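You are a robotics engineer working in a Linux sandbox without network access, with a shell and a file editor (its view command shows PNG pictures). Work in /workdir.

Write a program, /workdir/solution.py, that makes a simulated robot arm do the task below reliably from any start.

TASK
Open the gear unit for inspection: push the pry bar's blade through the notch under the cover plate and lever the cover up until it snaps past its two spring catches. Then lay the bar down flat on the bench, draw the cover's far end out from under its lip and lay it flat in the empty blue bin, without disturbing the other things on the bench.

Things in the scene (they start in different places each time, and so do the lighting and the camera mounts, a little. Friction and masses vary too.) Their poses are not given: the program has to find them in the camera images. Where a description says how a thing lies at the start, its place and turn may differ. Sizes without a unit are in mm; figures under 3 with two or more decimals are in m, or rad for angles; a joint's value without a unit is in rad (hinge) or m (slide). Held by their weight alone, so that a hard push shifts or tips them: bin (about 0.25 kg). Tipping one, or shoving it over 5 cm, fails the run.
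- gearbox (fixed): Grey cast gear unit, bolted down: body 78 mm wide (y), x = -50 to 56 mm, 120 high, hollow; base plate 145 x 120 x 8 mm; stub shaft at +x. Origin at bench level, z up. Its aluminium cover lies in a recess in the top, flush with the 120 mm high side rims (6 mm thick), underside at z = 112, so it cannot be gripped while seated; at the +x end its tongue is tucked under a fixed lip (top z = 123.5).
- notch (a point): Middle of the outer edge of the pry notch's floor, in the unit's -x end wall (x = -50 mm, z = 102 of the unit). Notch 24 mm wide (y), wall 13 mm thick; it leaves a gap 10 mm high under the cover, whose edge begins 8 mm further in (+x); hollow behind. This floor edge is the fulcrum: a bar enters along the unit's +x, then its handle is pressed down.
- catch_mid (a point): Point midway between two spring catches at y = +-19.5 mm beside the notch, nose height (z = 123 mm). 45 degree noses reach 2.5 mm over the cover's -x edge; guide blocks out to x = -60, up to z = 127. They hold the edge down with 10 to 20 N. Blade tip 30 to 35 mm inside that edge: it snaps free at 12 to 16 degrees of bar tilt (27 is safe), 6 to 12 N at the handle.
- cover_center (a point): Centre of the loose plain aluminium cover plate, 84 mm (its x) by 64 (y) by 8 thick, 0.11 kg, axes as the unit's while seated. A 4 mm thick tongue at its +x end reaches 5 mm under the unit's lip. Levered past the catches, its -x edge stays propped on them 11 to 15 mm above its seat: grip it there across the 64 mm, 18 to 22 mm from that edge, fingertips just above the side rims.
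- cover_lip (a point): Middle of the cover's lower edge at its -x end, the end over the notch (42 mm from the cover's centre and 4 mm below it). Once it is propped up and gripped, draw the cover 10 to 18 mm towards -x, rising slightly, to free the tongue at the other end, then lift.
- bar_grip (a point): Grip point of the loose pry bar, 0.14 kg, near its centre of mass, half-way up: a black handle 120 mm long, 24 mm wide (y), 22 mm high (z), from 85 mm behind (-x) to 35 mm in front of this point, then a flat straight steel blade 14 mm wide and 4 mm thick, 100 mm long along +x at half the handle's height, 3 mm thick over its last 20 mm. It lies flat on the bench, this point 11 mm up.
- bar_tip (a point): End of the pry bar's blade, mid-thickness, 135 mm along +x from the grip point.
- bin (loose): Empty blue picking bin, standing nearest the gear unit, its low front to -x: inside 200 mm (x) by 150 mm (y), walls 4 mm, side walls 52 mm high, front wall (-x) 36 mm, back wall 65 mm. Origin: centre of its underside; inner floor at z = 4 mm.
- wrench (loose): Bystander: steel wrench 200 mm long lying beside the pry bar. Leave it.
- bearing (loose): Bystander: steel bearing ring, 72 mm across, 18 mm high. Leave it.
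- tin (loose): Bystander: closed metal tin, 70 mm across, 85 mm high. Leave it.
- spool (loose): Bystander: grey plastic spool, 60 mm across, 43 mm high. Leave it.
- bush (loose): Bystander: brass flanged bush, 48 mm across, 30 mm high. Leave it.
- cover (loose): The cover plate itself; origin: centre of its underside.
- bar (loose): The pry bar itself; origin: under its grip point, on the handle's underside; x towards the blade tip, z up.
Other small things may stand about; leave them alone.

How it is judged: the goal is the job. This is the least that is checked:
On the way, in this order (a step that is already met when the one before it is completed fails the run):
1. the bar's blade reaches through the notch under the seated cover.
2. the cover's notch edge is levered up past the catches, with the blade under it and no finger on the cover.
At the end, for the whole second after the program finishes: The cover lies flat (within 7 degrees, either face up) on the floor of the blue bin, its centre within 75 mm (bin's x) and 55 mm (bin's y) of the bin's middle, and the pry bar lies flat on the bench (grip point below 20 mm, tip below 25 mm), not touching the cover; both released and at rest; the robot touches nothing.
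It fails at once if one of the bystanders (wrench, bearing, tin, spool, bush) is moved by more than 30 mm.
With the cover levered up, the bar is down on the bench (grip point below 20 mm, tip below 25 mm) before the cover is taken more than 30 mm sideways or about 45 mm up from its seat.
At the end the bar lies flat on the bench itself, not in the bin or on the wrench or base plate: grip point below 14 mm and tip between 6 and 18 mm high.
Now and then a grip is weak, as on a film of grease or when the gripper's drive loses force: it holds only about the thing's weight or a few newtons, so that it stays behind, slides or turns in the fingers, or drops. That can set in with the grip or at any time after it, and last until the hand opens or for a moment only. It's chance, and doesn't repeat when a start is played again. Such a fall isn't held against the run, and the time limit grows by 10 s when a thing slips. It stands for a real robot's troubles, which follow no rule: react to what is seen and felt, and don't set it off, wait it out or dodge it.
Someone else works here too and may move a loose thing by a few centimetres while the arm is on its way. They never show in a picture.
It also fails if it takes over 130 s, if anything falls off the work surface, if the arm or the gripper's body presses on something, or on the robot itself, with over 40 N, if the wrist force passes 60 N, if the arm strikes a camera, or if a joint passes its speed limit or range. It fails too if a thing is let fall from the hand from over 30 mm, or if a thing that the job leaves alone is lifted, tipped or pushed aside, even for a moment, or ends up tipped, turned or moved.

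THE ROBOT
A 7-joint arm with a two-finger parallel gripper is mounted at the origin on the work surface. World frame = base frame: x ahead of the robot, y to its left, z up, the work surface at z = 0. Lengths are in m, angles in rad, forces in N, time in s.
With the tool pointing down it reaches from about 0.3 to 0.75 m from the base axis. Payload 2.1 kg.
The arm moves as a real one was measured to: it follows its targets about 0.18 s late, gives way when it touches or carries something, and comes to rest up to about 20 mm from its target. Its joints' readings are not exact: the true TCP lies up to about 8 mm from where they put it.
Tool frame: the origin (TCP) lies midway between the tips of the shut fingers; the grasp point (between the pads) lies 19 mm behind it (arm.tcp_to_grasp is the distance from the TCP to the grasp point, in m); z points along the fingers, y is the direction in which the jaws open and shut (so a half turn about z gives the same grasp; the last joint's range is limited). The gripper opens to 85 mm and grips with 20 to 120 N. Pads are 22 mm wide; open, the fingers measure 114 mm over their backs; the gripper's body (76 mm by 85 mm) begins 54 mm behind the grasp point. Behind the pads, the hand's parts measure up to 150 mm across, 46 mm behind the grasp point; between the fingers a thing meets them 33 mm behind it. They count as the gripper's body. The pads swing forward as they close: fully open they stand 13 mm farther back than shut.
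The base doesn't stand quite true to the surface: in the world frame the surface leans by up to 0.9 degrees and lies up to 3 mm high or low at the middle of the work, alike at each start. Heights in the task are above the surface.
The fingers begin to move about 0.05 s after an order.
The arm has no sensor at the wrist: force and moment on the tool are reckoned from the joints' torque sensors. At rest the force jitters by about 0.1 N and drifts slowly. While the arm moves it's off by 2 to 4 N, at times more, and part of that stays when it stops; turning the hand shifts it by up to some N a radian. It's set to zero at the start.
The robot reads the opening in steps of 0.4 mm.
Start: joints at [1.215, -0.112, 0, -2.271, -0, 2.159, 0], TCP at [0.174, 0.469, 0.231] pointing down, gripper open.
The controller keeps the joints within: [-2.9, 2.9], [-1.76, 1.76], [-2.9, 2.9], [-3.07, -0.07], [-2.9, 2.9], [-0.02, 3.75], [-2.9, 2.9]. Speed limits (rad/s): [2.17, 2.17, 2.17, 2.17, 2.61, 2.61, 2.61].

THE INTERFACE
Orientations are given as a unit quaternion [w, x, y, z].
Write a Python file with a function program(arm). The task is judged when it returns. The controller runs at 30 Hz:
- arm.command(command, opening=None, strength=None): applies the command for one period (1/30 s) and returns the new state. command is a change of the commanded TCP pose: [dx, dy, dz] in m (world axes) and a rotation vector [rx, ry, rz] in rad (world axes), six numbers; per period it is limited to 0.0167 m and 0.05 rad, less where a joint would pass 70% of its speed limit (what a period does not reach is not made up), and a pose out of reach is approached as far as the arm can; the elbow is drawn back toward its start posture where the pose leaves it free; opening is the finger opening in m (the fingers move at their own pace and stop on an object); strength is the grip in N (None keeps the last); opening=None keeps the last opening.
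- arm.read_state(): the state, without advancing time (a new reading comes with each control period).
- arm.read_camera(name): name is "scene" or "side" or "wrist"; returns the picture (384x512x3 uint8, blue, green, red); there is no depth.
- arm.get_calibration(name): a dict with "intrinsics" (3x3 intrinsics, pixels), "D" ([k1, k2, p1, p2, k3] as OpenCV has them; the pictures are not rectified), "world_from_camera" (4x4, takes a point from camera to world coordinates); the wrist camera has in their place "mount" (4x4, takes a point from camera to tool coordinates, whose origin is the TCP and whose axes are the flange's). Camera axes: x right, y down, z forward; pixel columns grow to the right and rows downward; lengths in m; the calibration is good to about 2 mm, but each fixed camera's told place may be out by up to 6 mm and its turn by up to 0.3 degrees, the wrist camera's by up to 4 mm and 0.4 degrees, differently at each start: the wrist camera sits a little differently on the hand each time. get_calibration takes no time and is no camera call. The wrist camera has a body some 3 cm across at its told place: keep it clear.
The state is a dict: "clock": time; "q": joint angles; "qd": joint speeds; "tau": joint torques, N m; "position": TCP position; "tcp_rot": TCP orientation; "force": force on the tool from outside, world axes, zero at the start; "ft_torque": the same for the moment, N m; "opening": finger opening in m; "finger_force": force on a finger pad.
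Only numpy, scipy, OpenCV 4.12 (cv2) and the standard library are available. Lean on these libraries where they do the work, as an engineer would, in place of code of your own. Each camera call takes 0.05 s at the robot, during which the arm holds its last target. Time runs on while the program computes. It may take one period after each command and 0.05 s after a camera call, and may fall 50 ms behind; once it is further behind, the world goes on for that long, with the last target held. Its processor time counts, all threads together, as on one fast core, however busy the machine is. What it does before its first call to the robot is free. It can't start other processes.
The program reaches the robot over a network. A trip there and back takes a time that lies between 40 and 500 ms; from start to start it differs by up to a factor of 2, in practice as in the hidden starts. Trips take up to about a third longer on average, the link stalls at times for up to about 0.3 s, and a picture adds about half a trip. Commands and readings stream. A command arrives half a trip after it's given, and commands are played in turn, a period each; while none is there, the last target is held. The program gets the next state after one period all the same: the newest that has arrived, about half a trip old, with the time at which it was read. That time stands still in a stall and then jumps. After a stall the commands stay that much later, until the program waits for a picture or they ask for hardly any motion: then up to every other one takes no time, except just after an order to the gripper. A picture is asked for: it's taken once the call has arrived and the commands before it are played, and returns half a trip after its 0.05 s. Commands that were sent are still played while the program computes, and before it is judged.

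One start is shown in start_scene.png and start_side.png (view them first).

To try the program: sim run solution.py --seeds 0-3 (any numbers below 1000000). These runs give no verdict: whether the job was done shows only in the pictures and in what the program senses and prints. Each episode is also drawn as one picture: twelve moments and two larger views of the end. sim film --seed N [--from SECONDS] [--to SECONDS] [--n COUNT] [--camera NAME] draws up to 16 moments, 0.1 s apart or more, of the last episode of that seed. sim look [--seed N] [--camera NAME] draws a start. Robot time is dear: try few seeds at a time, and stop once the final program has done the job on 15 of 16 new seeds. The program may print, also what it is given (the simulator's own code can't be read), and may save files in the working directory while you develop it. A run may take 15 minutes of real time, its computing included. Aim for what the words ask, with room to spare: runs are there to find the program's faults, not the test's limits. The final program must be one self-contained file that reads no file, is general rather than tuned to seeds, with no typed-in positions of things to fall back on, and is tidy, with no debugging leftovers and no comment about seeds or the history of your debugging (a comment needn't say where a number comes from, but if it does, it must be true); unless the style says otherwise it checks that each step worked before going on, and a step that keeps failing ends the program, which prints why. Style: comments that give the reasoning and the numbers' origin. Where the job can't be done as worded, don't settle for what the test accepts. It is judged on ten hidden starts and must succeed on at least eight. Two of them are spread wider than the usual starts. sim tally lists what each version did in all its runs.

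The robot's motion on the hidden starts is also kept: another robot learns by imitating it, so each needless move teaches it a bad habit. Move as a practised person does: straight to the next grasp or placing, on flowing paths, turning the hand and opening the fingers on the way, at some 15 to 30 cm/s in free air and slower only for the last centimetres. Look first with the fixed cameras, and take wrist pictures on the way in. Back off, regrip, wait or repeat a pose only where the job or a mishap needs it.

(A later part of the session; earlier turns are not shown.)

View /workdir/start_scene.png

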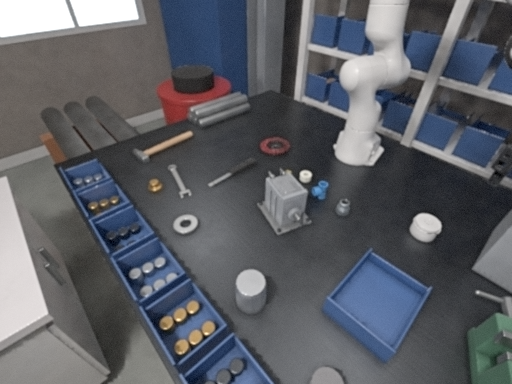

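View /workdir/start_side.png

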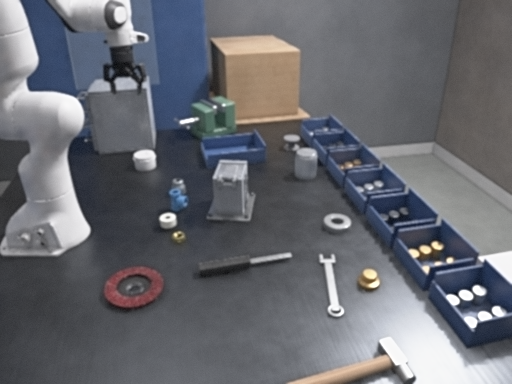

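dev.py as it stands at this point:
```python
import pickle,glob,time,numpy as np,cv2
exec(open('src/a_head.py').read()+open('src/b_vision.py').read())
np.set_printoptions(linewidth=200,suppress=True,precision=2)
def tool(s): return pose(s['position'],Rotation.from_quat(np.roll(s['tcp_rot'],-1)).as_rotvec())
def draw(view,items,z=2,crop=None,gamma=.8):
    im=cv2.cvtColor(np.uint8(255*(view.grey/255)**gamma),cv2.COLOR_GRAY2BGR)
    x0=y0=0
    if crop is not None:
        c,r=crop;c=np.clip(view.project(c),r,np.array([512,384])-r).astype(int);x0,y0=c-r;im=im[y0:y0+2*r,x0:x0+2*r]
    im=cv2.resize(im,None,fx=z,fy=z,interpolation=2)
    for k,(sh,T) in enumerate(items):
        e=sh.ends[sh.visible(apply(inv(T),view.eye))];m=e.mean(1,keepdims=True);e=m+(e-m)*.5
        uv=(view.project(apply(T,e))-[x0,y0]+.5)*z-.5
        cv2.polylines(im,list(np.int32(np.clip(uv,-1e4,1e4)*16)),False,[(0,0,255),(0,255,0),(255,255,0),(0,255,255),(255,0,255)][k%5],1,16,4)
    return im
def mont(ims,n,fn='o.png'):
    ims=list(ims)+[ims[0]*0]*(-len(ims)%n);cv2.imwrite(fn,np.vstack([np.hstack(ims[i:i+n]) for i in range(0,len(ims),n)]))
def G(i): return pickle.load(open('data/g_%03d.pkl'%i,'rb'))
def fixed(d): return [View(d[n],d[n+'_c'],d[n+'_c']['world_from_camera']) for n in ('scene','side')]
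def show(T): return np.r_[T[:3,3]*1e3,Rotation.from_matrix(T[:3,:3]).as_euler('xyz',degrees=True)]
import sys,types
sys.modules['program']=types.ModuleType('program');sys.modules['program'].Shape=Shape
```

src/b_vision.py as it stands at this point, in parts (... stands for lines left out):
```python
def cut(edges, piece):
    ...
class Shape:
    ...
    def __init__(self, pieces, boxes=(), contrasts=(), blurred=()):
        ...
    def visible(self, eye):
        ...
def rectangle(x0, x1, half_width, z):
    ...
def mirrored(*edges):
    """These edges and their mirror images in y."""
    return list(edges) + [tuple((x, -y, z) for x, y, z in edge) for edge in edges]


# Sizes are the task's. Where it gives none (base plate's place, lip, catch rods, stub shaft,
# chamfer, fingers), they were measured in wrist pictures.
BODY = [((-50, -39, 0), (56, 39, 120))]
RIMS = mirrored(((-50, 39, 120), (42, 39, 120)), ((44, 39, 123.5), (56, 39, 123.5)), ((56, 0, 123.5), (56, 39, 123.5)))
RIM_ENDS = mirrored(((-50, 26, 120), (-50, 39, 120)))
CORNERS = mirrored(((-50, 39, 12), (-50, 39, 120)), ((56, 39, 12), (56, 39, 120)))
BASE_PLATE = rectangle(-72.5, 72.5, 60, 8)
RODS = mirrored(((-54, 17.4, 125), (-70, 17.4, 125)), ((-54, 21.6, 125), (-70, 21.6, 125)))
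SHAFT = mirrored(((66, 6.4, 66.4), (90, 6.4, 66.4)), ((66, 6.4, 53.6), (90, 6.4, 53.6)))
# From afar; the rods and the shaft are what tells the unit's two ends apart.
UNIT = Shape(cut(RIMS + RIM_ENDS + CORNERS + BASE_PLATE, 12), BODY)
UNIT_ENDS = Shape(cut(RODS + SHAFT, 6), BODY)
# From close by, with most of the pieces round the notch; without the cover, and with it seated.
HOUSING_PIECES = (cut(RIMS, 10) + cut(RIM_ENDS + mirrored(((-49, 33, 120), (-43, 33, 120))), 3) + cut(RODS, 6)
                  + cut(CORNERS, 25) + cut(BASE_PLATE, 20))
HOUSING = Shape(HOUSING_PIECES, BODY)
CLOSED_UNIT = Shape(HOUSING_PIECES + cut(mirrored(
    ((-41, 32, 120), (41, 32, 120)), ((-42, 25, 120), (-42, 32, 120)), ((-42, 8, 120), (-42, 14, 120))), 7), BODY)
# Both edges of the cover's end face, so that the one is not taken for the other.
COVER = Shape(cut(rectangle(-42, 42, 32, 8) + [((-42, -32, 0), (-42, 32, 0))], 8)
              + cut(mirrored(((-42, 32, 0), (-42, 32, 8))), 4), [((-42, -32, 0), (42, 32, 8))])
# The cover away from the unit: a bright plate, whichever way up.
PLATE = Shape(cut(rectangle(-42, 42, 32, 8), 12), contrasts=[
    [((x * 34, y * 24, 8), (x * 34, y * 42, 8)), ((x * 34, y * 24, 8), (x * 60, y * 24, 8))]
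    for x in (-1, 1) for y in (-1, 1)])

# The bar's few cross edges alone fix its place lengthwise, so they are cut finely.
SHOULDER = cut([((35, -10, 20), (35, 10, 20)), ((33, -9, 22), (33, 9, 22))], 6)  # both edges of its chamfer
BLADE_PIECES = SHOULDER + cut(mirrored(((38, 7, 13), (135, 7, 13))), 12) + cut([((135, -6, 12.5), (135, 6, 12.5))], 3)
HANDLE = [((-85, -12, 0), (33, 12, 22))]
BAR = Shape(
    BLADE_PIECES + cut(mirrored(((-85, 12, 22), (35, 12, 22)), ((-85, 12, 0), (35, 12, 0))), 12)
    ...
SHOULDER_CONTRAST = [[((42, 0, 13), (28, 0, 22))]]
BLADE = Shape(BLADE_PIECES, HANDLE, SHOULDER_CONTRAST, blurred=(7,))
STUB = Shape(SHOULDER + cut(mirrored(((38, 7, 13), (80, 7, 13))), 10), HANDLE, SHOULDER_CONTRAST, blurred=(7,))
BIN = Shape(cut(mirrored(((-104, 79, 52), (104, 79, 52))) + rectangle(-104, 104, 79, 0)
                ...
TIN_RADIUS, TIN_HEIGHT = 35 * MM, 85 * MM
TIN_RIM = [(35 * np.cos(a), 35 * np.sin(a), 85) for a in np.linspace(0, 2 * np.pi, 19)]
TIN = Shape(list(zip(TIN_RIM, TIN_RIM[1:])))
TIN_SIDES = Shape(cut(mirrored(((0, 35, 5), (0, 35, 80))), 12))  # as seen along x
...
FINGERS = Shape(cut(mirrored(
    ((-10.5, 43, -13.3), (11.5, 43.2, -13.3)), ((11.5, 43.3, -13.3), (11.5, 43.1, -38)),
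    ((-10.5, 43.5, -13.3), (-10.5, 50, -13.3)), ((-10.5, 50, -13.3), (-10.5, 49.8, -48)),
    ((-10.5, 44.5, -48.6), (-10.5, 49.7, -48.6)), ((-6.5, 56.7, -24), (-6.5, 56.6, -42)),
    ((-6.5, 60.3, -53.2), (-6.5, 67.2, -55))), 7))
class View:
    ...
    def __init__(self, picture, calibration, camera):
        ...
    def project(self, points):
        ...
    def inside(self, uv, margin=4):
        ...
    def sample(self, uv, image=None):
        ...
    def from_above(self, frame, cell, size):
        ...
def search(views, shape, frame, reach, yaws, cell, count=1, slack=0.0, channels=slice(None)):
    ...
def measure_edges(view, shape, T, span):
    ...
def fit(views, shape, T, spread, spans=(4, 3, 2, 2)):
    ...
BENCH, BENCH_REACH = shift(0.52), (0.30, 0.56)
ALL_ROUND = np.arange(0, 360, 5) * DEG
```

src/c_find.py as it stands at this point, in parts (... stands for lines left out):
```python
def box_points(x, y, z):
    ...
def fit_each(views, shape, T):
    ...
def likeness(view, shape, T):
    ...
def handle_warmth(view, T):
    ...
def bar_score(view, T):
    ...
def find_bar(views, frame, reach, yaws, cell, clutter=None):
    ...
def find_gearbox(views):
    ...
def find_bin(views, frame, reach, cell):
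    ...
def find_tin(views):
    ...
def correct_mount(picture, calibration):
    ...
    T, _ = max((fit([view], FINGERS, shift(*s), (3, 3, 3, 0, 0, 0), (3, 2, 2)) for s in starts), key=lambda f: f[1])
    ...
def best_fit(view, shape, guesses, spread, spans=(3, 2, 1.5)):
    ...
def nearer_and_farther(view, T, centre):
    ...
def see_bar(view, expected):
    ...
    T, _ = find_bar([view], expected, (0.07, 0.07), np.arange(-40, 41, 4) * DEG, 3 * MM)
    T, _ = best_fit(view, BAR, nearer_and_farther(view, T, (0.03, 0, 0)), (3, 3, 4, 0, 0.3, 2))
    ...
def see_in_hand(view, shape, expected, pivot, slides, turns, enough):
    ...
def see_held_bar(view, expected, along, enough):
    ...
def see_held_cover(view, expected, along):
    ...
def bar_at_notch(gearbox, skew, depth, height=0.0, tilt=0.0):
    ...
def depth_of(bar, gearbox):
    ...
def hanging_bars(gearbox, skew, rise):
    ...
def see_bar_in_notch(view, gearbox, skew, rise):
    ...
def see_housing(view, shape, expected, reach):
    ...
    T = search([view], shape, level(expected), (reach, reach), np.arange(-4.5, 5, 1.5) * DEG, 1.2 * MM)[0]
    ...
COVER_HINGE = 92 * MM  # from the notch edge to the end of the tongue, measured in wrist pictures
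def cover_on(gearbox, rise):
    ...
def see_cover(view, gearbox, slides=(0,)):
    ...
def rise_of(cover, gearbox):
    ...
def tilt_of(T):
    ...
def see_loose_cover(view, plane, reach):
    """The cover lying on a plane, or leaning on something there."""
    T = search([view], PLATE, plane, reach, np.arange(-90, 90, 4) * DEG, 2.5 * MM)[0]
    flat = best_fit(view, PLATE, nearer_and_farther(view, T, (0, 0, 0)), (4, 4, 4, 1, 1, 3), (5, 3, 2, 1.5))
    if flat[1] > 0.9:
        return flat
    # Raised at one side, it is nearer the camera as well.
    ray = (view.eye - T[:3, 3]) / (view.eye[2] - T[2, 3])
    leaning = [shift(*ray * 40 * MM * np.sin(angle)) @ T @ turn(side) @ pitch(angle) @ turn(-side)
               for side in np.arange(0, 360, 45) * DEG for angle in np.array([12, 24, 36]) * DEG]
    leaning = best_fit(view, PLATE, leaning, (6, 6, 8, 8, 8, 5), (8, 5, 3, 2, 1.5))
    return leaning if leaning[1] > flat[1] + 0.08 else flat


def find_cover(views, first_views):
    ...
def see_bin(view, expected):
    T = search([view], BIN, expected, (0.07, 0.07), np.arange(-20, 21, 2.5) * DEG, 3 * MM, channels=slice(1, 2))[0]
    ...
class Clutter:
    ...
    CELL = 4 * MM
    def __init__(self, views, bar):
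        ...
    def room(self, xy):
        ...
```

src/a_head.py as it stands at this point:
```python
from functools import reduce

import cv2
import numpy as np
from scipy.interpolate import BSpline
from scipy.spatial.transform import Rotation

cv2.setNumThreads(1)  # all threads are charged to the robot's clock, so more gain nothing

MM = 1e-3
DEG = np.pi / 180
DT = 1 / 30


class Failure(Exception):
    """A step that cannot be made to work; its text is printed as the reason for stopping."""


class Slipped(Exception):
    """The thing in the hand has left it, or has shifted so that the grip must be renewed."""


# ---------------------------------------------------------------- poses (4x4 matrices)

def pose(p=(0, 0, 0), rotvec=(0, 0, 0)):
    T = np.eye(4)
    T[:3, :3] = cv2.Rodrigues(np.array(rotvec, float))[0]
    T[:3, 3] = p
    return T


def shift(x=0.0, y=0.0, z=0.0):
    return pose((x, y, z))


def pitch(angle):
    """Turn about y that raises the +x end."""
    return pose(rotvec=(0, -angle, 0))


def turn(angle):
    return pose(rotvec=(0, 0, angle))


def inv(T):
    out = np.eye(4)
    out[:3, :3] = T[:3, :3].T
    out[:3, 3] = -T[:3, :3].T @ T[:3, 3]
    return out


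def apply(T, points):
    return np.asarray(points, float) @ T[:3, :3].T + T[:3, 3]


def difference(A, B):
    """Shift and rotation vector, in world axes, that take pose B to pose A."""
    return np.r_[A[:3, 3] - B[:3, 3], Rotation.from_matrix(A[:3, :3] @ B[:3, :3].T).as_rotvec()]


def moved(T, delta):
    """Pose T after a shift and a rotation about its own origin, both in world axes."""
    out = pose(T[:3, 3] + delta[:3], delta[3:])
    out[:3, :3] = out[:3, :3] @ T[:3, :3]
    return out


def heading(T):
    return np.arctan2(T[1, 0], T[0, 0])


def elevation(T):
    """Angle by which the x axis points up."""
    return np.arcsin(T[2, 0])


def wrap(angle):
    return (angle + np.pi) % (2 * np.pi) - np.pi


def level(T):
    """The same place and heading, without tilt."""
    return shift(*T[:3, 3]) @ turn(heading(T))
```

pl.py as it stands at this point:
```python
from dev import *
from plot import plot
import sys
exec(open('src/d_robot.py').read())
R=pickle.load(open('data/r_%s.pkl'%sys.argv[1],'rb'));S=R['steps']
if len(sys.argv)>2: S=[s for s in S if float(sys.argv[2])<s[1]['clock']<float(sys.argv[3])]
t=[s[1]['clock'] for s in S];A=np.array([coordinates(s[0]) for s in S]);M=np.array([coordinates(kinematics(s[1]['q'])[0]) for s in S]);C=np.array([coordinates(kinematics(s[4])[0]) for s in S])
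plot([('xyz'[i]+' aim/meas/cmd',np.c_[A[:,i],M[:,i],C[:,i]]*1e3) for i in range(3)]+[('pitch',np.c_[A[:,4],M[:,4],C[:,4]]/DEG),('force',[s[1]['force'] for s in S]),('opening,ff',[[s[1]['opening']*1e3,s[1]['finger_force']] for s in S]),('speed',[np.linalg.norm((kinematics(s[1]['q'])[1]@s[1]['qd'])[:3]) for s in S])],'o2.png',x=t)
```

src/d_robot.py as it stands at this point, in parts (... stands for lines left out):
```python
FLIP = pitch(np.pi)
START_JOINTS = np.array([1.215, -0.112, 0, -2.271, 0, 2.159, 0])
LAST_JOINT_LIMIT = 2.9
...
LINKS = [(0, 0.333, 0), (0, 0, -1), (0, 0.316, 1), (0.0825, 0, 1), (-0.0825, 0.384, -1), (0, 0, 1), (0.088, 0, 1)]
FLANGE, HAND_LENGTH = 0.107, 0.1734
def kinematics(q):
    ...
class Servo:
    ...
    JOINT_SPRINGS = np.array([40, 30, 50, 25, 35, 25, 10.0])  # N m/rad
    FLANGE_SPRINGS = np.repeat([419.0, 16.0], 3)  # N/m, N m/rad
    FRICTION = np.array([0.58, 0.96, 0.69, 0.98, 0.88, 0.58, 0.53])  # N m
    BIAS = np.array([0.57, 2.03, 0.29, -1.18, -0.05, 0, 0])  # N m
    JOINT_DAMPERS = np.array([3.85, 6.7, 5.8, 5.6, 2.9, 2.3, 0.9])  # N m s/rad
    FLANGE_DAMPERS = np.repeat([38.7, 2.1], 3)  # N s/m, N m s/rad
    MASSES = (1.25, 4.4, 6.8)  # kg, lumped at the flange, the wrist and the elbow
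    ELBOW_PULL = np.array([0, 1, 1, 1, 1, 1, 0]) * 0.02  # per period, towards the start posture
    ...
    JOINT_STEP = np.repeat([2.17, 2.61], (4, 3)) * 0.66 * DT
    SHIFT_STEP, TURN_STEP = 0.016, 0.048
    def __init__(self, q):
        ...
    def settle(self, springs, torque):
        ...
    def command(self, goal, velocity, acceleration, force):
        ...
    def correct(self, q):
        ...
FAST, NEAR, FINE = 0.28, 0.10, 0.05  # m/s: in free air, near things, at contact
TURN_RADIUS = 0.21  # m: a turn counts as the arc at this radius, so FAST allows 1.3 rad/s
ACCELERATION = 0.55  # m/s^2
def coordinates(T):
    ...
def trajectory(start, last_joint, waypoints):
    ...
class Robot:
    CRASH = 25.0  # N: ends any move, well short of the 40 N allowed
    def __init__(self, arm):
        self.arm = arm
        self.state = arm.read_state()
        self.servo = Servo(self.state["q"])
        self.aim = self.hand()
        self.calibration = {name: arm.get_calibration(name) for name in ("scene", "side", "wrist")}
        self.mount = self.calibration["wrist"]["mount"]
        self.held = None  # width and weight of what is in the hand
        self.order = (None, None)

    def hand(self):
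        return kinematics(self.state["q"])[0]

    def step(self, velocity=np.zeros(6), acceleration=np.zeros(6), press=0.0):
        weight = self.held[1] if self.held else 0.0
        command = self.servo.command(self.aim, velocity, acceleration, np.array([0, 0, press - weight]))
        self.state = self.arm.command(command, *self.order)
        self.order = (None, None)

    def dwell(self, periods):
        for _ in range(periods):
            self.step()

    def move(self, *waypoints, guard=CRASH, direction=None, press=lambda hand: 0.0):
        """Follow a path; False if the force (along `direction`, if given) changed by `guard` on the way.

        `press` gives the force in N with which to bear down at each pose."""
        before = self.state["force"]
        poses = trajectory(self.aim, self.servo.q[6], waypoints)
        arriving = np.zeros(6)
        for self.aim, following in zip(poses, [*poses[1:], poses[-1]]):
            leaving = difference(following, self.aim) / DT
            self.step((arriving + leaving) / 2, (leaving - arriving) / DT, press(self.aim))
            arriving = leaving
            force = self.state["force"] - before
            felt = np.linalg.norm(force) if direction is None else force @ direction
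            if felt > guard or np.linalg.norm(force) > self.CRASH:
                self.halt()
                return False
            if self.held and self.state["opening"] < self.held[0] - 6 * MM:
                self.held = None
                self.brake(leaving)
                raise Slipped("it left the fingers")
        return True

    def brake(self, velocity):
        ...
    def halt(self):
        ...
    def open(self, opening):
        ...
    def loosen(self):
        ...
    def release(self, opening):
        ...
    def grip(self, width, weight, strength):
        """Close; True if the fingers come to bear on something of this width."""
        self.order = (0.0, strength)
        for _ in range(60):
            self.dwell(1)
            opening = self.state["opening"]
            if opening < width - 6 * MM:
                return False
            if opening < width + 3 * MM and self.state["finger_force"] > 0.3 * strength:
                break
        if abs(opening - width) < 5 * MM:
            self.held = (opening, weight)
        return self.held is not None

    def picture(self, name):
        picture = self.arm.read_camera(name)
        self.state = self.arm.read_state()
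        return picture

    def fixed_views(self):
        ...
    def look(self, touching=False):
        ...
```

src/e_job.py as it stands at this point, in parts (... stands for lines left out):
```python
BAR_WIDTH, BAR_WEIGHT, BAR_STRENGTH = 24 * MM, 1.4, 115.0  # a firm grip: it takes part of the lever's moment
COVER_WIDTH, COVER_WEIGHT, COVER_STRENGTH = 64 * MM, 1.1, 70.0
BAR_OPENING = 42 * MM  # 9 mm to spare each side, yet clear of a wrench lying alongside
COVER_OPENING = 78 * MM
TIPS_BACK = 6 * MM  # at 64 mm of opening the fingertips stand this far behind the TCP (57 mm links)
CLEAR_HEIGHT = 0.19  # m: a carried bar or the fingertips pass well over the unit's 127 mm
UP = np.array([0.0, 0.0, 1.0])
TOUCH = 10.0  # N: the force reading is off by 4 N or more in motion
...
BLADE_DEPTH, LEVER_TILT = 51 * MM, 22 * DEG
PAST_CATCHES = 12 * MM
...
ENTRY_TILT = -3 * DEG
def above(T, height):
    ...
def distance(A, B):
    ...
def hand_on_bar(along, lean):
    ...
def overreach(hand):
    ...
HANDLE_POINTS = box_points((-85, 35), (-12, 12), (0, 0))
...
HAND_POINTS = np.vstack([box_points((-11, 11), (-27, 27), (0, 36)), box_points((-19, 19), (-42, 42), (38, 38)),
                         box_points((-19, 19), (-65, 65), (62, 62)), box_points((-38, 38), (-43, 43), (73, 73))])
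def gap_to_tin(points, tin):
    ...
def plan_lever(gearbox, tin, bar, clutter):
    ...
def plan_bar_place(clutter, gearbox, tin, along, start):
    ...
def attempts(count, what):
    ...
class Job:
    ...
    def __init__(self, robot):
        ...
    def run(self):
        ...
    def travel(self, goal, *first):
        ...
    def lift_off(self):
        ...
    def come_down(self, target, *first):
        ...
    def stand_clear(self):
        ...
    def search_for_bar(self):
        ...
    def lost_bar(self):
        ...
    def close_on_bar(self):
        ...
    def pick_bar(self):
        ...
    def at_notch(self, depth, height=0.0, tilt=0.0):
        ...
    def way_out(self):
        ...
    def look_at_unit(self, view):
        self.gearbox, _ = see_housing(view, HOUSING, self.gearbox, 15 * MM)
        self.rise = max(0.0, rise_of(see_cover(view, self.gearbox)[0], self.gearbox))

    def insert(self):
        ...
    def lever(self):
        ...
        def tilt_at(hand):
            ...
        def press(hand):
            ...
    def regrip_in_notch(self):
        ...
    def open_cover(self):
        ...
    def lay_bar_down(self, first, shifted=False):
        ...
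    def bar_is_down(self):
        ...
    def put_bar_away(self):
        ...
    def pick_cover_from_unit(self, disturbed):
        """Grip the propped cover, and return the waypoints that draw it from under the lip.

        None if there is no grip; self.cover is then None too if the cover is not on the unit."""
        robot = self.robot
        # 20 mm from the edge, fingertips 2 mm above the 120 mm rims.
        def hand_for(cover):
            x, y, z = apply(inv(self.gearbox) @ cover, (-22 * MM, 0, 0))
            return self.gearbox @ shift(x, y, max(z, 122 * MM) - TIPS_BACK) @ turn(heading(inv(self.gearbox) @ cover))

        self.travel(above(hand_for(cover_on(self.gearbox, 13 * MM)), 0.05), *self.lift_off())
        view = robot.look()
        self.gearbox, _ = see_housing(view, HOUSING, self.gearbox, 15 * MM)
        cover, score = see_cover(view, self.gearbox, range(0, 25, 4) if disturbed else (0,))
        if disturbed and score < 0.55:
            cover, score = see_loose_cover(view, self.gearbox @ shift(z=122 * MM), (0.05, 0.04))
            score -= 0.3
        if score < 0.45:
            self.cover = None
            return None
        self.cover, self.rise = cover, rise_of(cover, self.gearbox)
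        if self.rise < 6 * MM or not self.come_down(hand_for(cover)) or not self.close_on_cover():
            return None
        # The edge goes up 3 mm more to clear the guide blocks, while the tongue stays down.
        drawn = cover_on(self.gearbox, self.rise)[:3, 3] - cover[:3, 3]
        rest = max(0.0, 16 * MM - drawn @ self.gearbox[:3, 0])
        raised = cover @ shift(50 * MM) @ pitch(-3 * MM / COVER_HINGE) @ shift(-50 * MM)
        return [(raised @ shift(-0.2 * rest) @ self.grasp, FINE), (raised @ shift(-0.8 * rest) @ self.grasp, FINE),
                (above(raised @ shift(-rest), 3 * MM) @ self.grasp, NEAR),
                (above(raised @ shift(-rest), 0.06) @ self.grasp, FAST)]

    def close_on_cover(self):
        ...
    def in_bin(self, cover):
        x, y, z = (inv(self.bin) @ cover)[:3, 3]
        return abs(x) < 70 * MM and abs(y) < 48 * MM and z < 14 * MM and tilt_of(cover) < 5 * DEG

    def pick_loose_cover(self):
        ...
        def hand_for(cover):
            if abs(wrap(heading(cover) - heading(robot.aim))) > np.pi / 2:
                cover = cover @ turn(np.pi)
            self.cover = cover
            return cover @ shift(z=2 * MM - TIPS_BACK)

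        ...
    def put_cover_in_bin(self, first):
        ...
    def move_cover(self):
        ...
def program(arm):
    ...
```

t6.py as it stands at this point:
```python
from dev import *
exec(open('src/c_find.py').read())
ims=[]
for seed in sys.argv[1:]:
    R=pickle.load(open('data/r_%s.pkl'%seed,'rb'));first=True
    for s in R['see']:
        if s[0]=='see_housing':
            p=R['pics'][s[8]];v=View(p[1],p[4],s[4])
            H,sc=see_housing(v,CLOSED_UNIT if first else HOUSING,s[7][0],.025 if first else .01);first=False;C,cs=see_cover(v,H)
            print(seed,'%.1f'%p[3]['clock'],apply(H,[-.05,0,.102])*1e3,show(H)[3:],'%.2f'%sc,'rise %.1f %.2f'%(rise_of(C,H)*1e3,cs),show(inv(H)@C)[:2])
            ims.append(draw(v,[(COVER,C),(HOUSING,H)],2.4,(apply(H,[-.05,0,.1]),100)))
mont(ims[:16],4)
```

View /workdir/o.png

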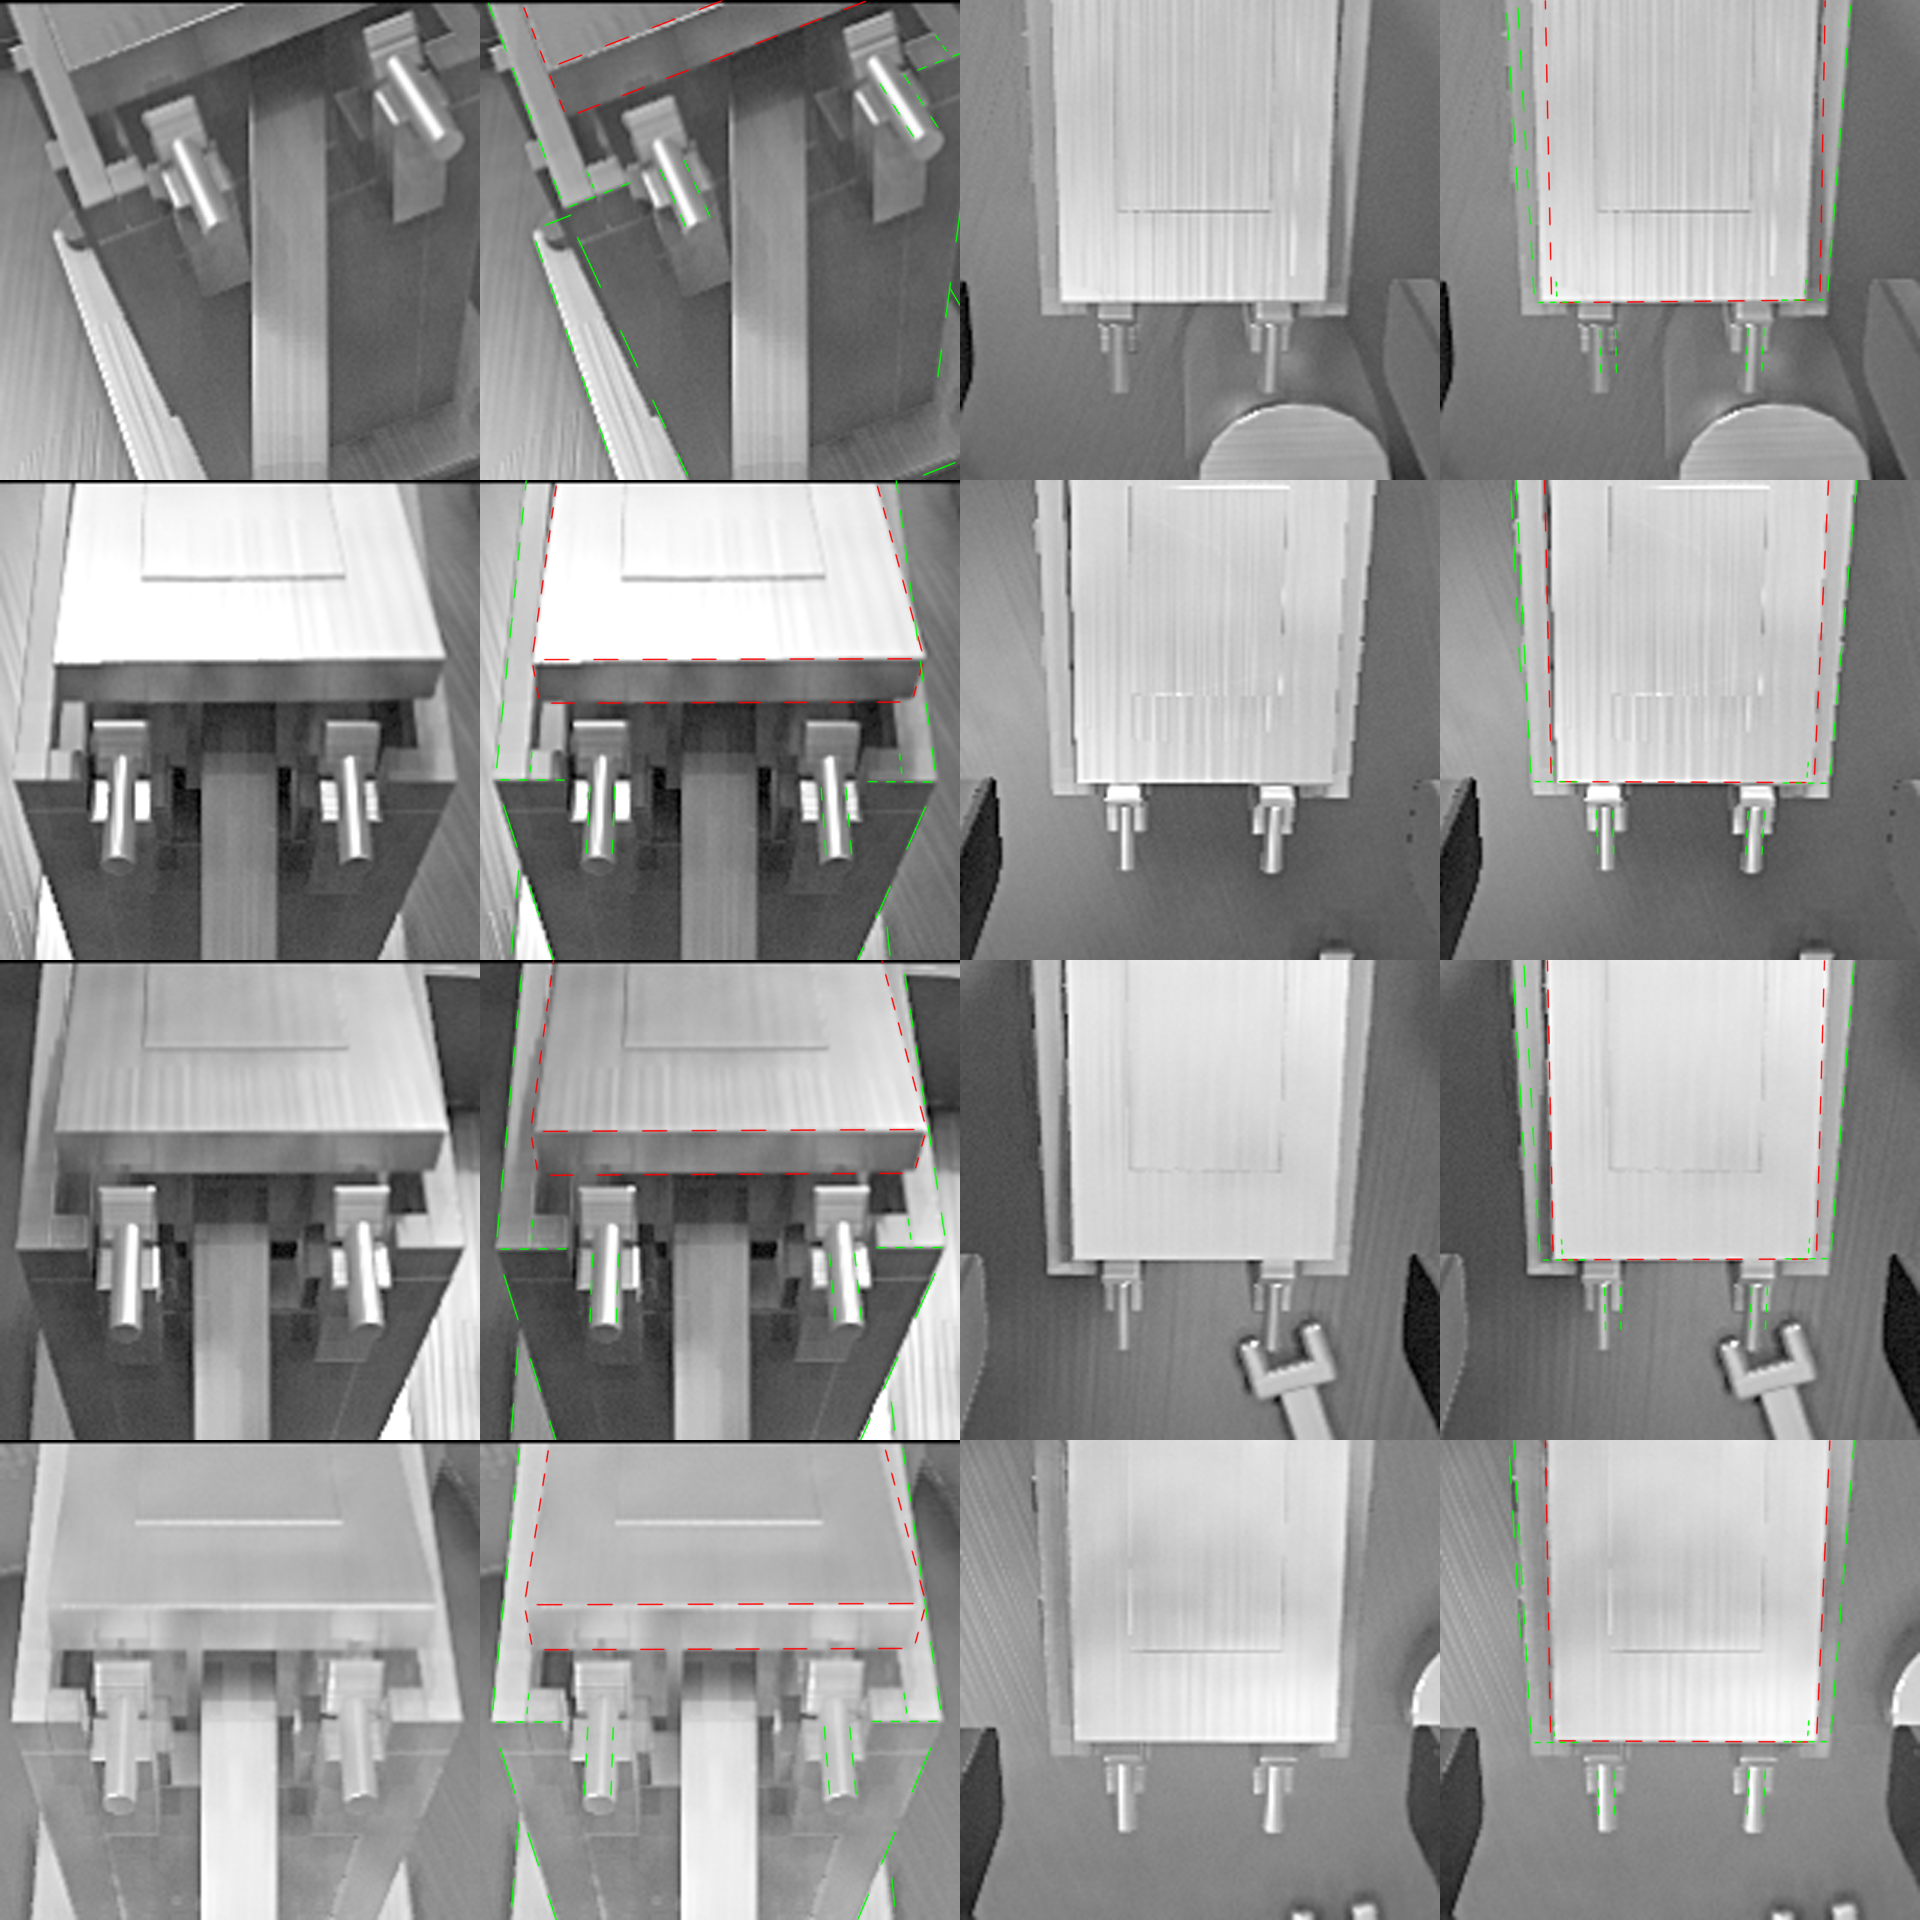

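```bash
cd /workdir; python3 - <<'E'
from dev import *
for s in (4,1,2):
    R=pickle.load(open('data/r_%d.pkl'%s,'rb'));S=[x[1] for x in R['steps']]
    k=[i for i,x in enumerate(S) if x['clock']>20.5 and x['finger_force']>5][0]
    for x in S[k-4:k+(12 if s!=2 else 26)]: print('%.2f'%x['clock'],x['force'],'%.1f %.0f'%(x['opening']*1e3,x['finger_force']),x['position']*1e3)
    print()
E
```

```text
22.31 [4.6  4.16 1.46] 78.1 0 [665.65  12.48 121.13]
22.35 [4.95 4.01 1.81] 77.3 0 [665.69  12.49 121.15]
22.38 [4.99 3.91 1.53] 73.3 0 [665.72  12.63 121.12]
22.43 [4.77 3.87 1.72] 67.7 0 [665.72  12.65 121.12]
22.46 [-0.21  2.61 27.24] 62.9 38 [665.89  12.59 121.22]
22.48 [-3.09  4.14  2.31] 61.8 77 [666.21  12.54 122.11]
22.51 [2.79 2.41 0.21] 61.8 76 [665.9   12.57 122.83]
22.55 [ 4.37  2.89 -0.83] 61.8 76 [665.8   12.54 122.63]
22.58 [4.42 2.66 0.68] 61.8 76 [665.63  12.44 122.16]
22.62 [3.42 2.95 1.05] 61.8 76 [665.68  12.52 121.94]
22.66 [3.15 2.85 2.68] 61.8 78 [665.82  12.57 121.97]
22.69 [3.77 2.73 2.27] 61.8 78 [665.79  12.63 121.92]

22.98 [-3.65  4.    1.92] 78.1 0 [654.64 134.65 121.15]
23.00 [-4.07  4.19  2.11] 78.1 0 [654.64 134.71 121.15]
23.02 [-3.96  4.45  2.17] 76.6 0 [654.58 134.72 121.07]
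23.06 [-4.02  4.69  2.3 ] 72.2 0 [654.58 134.79 121.09]
23.11 [-14.23  -3.71  25.8 ] 65.5 26 [655.17 134.87 121.35]
23.14 [-6.56  1.81  0.21] 61.8 79 [654.15 133.75 123.26]
23.18 [-4.63  3.52 -1.41] 61.8 77 [654.4  133.29 124.53]
23.21 [-2.69  3.85 -1.97] 61.8 77 [654.35 133.15 124.41]
23.24 [-3.78  4.9   0.56] 61.8 78 [654.11 133.15 123.64]
23.27 [-3.97  3.77  1.94] 61.8 78 [653.98 133.78 123.11]
23.31 [-4.61  2.43  4.76] 61.8 79 [653.93 133.92 122.82]
23.33 [-4.94  2.27  4.35] 61.8 78 [653.93 133.92 122.83]

21.43 [-1.06  0.49  0.59] 78.1 0 [549.75  -3.85 120.88]
21.47 [-1.22  0.35  1.35] 76.6 0 [549.77  -3.93 120.85]
21.50 [-1.25  0.36  1.11] 72.2 0 [549.79  -3.94 120.82]
21.54 [-1.66  0.61  2.87] 66.6 1 [549.81  -4.   120.83]
21.57 [-0.7  -2.27  0.7 ] 61.8 64 [548.53  -3.78 120.67]
21.59 [-2.21 -0.46  1.93] 61.4 77 [548.6   -3.85 120.86]
21.62 [-1.25 -0.53  2.41] 61.4 77 [548.61  -3.86 120.9 ]
21.66 [-1.55 -0.42  1.3 ] 61.4 77 [548.63  -3.82 120.9 ]
21.70 [-1.99 -0.34  1.93] 61.4 77 [548.62  -3.81 120.86]
21.73 [-2.51 -0.28  2.25] 61.4 77 [548.6   -3.81 120.85]
21.76 [-2.48 -0.3   2.36] 61.4 77 [548.6   -3.78 120.82]
21.79 [-2.53 -0.44  2.66] 61.4 77 [548.6   -3.81 120.82]
21.82 [-2.12 -0.46  2.62] 61.4 77 [548.58  -3.79 120.8 ]
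21.85 [-2.25 -0.75  2.58] 61.4 77 [548.6   -3.83 120.81]
21.89 [-1.68 -0.82  2.82] 61.4 77 [548.55  -3.78 120.76]
21.93 [-1.85 -0.82  2.78] 61.4 77 [548.58  -3.79 120.77]
21.97 [-1.92 -1.1   2.99] 61.4 77 [548.56  -3.79 120.74]
22.00 [-1.48 -1.61  2.59] 61.4 77 [548.55  -3.77 120.71]
22.03 [-2.01 -1.31  1.64] 61.4 77 [548.6   -3.79 120.76]
22.07 [-1.68  0.38 -0.09] 61.4 77 [548.69  -3.89 120.87]
22.10 [-0.03  2.58 -1.1 ] 61.4 77 [548.66  -4.   120.98]
22.13 [-0.04  3.53 -0.64] 61.4 77 [548.59  -4.08 121.3 ]
22.17 [-2.18  4.15  3.01] 61.4 77 [548.65  -4.18 121.96]
22.20 [-1.32  3.33  0.05] 61.4 77 [548.42  -4.92 122.93]
22.22 [ 0.23  2.45 -0.57] 61.4 77 [548.22  -5.44 123.38]
22.25 [-1.55  2.96 -0.44] 61.4 77 [547.87  -6.77 124.34]
22.30 [-1.58  2.59 -2.49] 61.4 77 [547.45  -8.22 125.79]
22.33 [-0.68  2.37 -3.49] 61.4 77 [547.06  -9.17 126.63]
22.37 [-1.24  1.44 -2.13] 61.4 77 [546.63 -10.28 127.44]
22.40 [-1.05  0.08 -2.98] 61.4 77 [546.29 -11.53 128.47]
```

```bash
cd /workdir; cat > ed.py <<'E'
class F:
    def __init__(s,n): s.n='src/'+n;s.t=open(s.n).read()
    def sub(s,a,b):
        assert a in s.t,a
        s.t=s.t.replace(a,b);return s
    def between(s,a,b,new):
        i=s.t.index(a);j=s.t.index(b,i);s.t=s.t[:i]+new+s.t[j:];return s
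    def save(s): open(s.n,'w').write(s.t)
E
python3 - <<'E'
from ed import F
f=F('b_vision.py')
f.sub("# Both edges of the cover's end face",'''# From above, the propped cover's edge lies close to the rims' ends; fitted together, neither is taken
# for the other. It rests 12 mm up, measured in wrist pictures.
PROPPED_UNIT = Shape(cut(RIMS + mirrored(((44, 0, 123.5), (44, 39, 123.5))), 10) + cut(RIM_ENDS, 4) + cut(RODS, 6)
                     + cut(BASE_PLATE, 20) + cut(mirrored(((-41, 32, 132), (42, 32, 121)), ((-41, 0, 132), (-41, 32, 132))), 10),
                     BODY)
# Both edges of the cover's end face''')
f.sub('''# The cover away from the unit: a bright plate, whichever way up.
PLATE = Shape(cut(rectangle(-42, 42, 32, 8), 12), contrasts=[''','''# The cover away from the unit: a bright plate and its tongue.
PLATE = Shape(cut(rectangle(-42, 42, 32, 8) + [((50, -29, 4), (50, 29, 4))], 12), contrasts=[''')
f.save()
f=F('c_find.py')
f.sub("np.arange(-90, 90, 4) * DEG, 2.5 * MM)[0]\n    flat = best_fit(view, PLATE, nearer_and_farther(view, T, (0, 0, 0)), (4, 4, 4, 1, 1, 3), (5, 3, 2, 1.5))",
"ALL_ROUND, 2.5 * MM)[0]\n    flat = best_fit(view, PLATE, [T, T @ turn(np.pi)], (4, 4, 2.5, 1, 1, 3), (5, 3, 2, 1.5))")
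f.save()
f=F('a_head.py').sub("from functools","from collections import deque\nfrom functools");f.save()
f=F('d_robot.py')
f.sub("        self.order = (None, None)\n\n    def hand","        self.order = (None, None)\n        self.forces = deque([self.state[\"force\"]], maxlen=5)\n\n    def force(self, count):\n        \"\"\"Median of the last readings: a knock, as when the pads land, shows in only one or two.\"\"\"\n        return np.median(list(self.forces)[-count:], axis=0)\n\n    def hand")
f.sub("*self.order)\n","*self.order)\n        self.forces.append(self.state[\"force\"])\n")
f.sub('before = self.state["force"]','before = self.force(5)').sub('force = self.state["force"] - before','force = self.force(3) - before')
f.sub("        self.state = self.arm.read_state()\n        return picture","        self.state = self.arm.read_state()\n        self.forces.extend([self.state[\"force\"]] * 5)\n        return picture")
f.sub('''        if abs(opening - width) < 5''','''        self.dwell(2)  # the knock of closing dies down
        opening = self.state["opening"]
        if abs(opening - width) < 5''')
f.save()
f=F('e_job.py')
f.sub("self.gearbox, _ = see_housing(view, HOUSING, self.gearbox, 15 * MM)\n        cover, score = see_cover(view, self.gearbox, range","self.gearbox, _ = see_housing(view, HOUSING if disturbed else PROPPED_UNIT, self.gearbox, 10 * MM)\n        cover, score = see_cover(view, self.gearbox, range")
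f.sub("z < 14 * MM and","z < 20 * MM and").sub("cover @ shift(z=2 * MM - TIPS_BACK)","cover @ shift(z=1 * MM - TIPS_BACK)")
f.save()
E
cat > t6.py <<'E'
from dev import *
exec(open('src/c_find.py').read())
ims=[]
for seed in sys.argv[1:]:
    R=pickle.load(open('data/r_%s.pkl'%seed,'rb'))
    for s in R['see']:
        if s[0]=='see_housing' and R['pics'][s[8]][3]['opening']>.07:
            p=R['pics'][s[8]];v=View(p[1],p[4],s[4])
            H,sc=see_housing(v,PROPPED_UNIT,s[7][0],.01);C,cs=see_cover(v,H)
            print(seed,show(inv(s[7][0])@H),'%.2f'%sc,'rise %.1f %.2f'%(rise_of(C,H)*1e3,cs),show(inv(H)@C)[:2])
            ims.append(draw(v,[(PROPPED_UNIT,H)],4,(apply(H,[0,0,.12]),90)))
mont(ims[:6],2)
E
python3 t6.py 1 2 3 4
```

View /workdir/o.png

```text
1 [-2.11 -4.47  2.25  0.35  0.16 -0.03] 0.51 rise 17.9 0.51 [1.07 0.4 ]
2 [ 0.93 -1.76  2.87 -0.18  0.2  -0.45] 0.57 rise 10.5 0.70 [-0.81  0.12]
3 [-1.09 -3.05 -0.25 -0.37 -0.21  0.1 ] 0.61 rise 14.3 0.79 [0.82 0.03]
4 [ 0.48 -1.99 -0.02  0.01 -0.38 -0.34] 0.55 rise 14.2 0.71 [ 0.56 -0.31]
```

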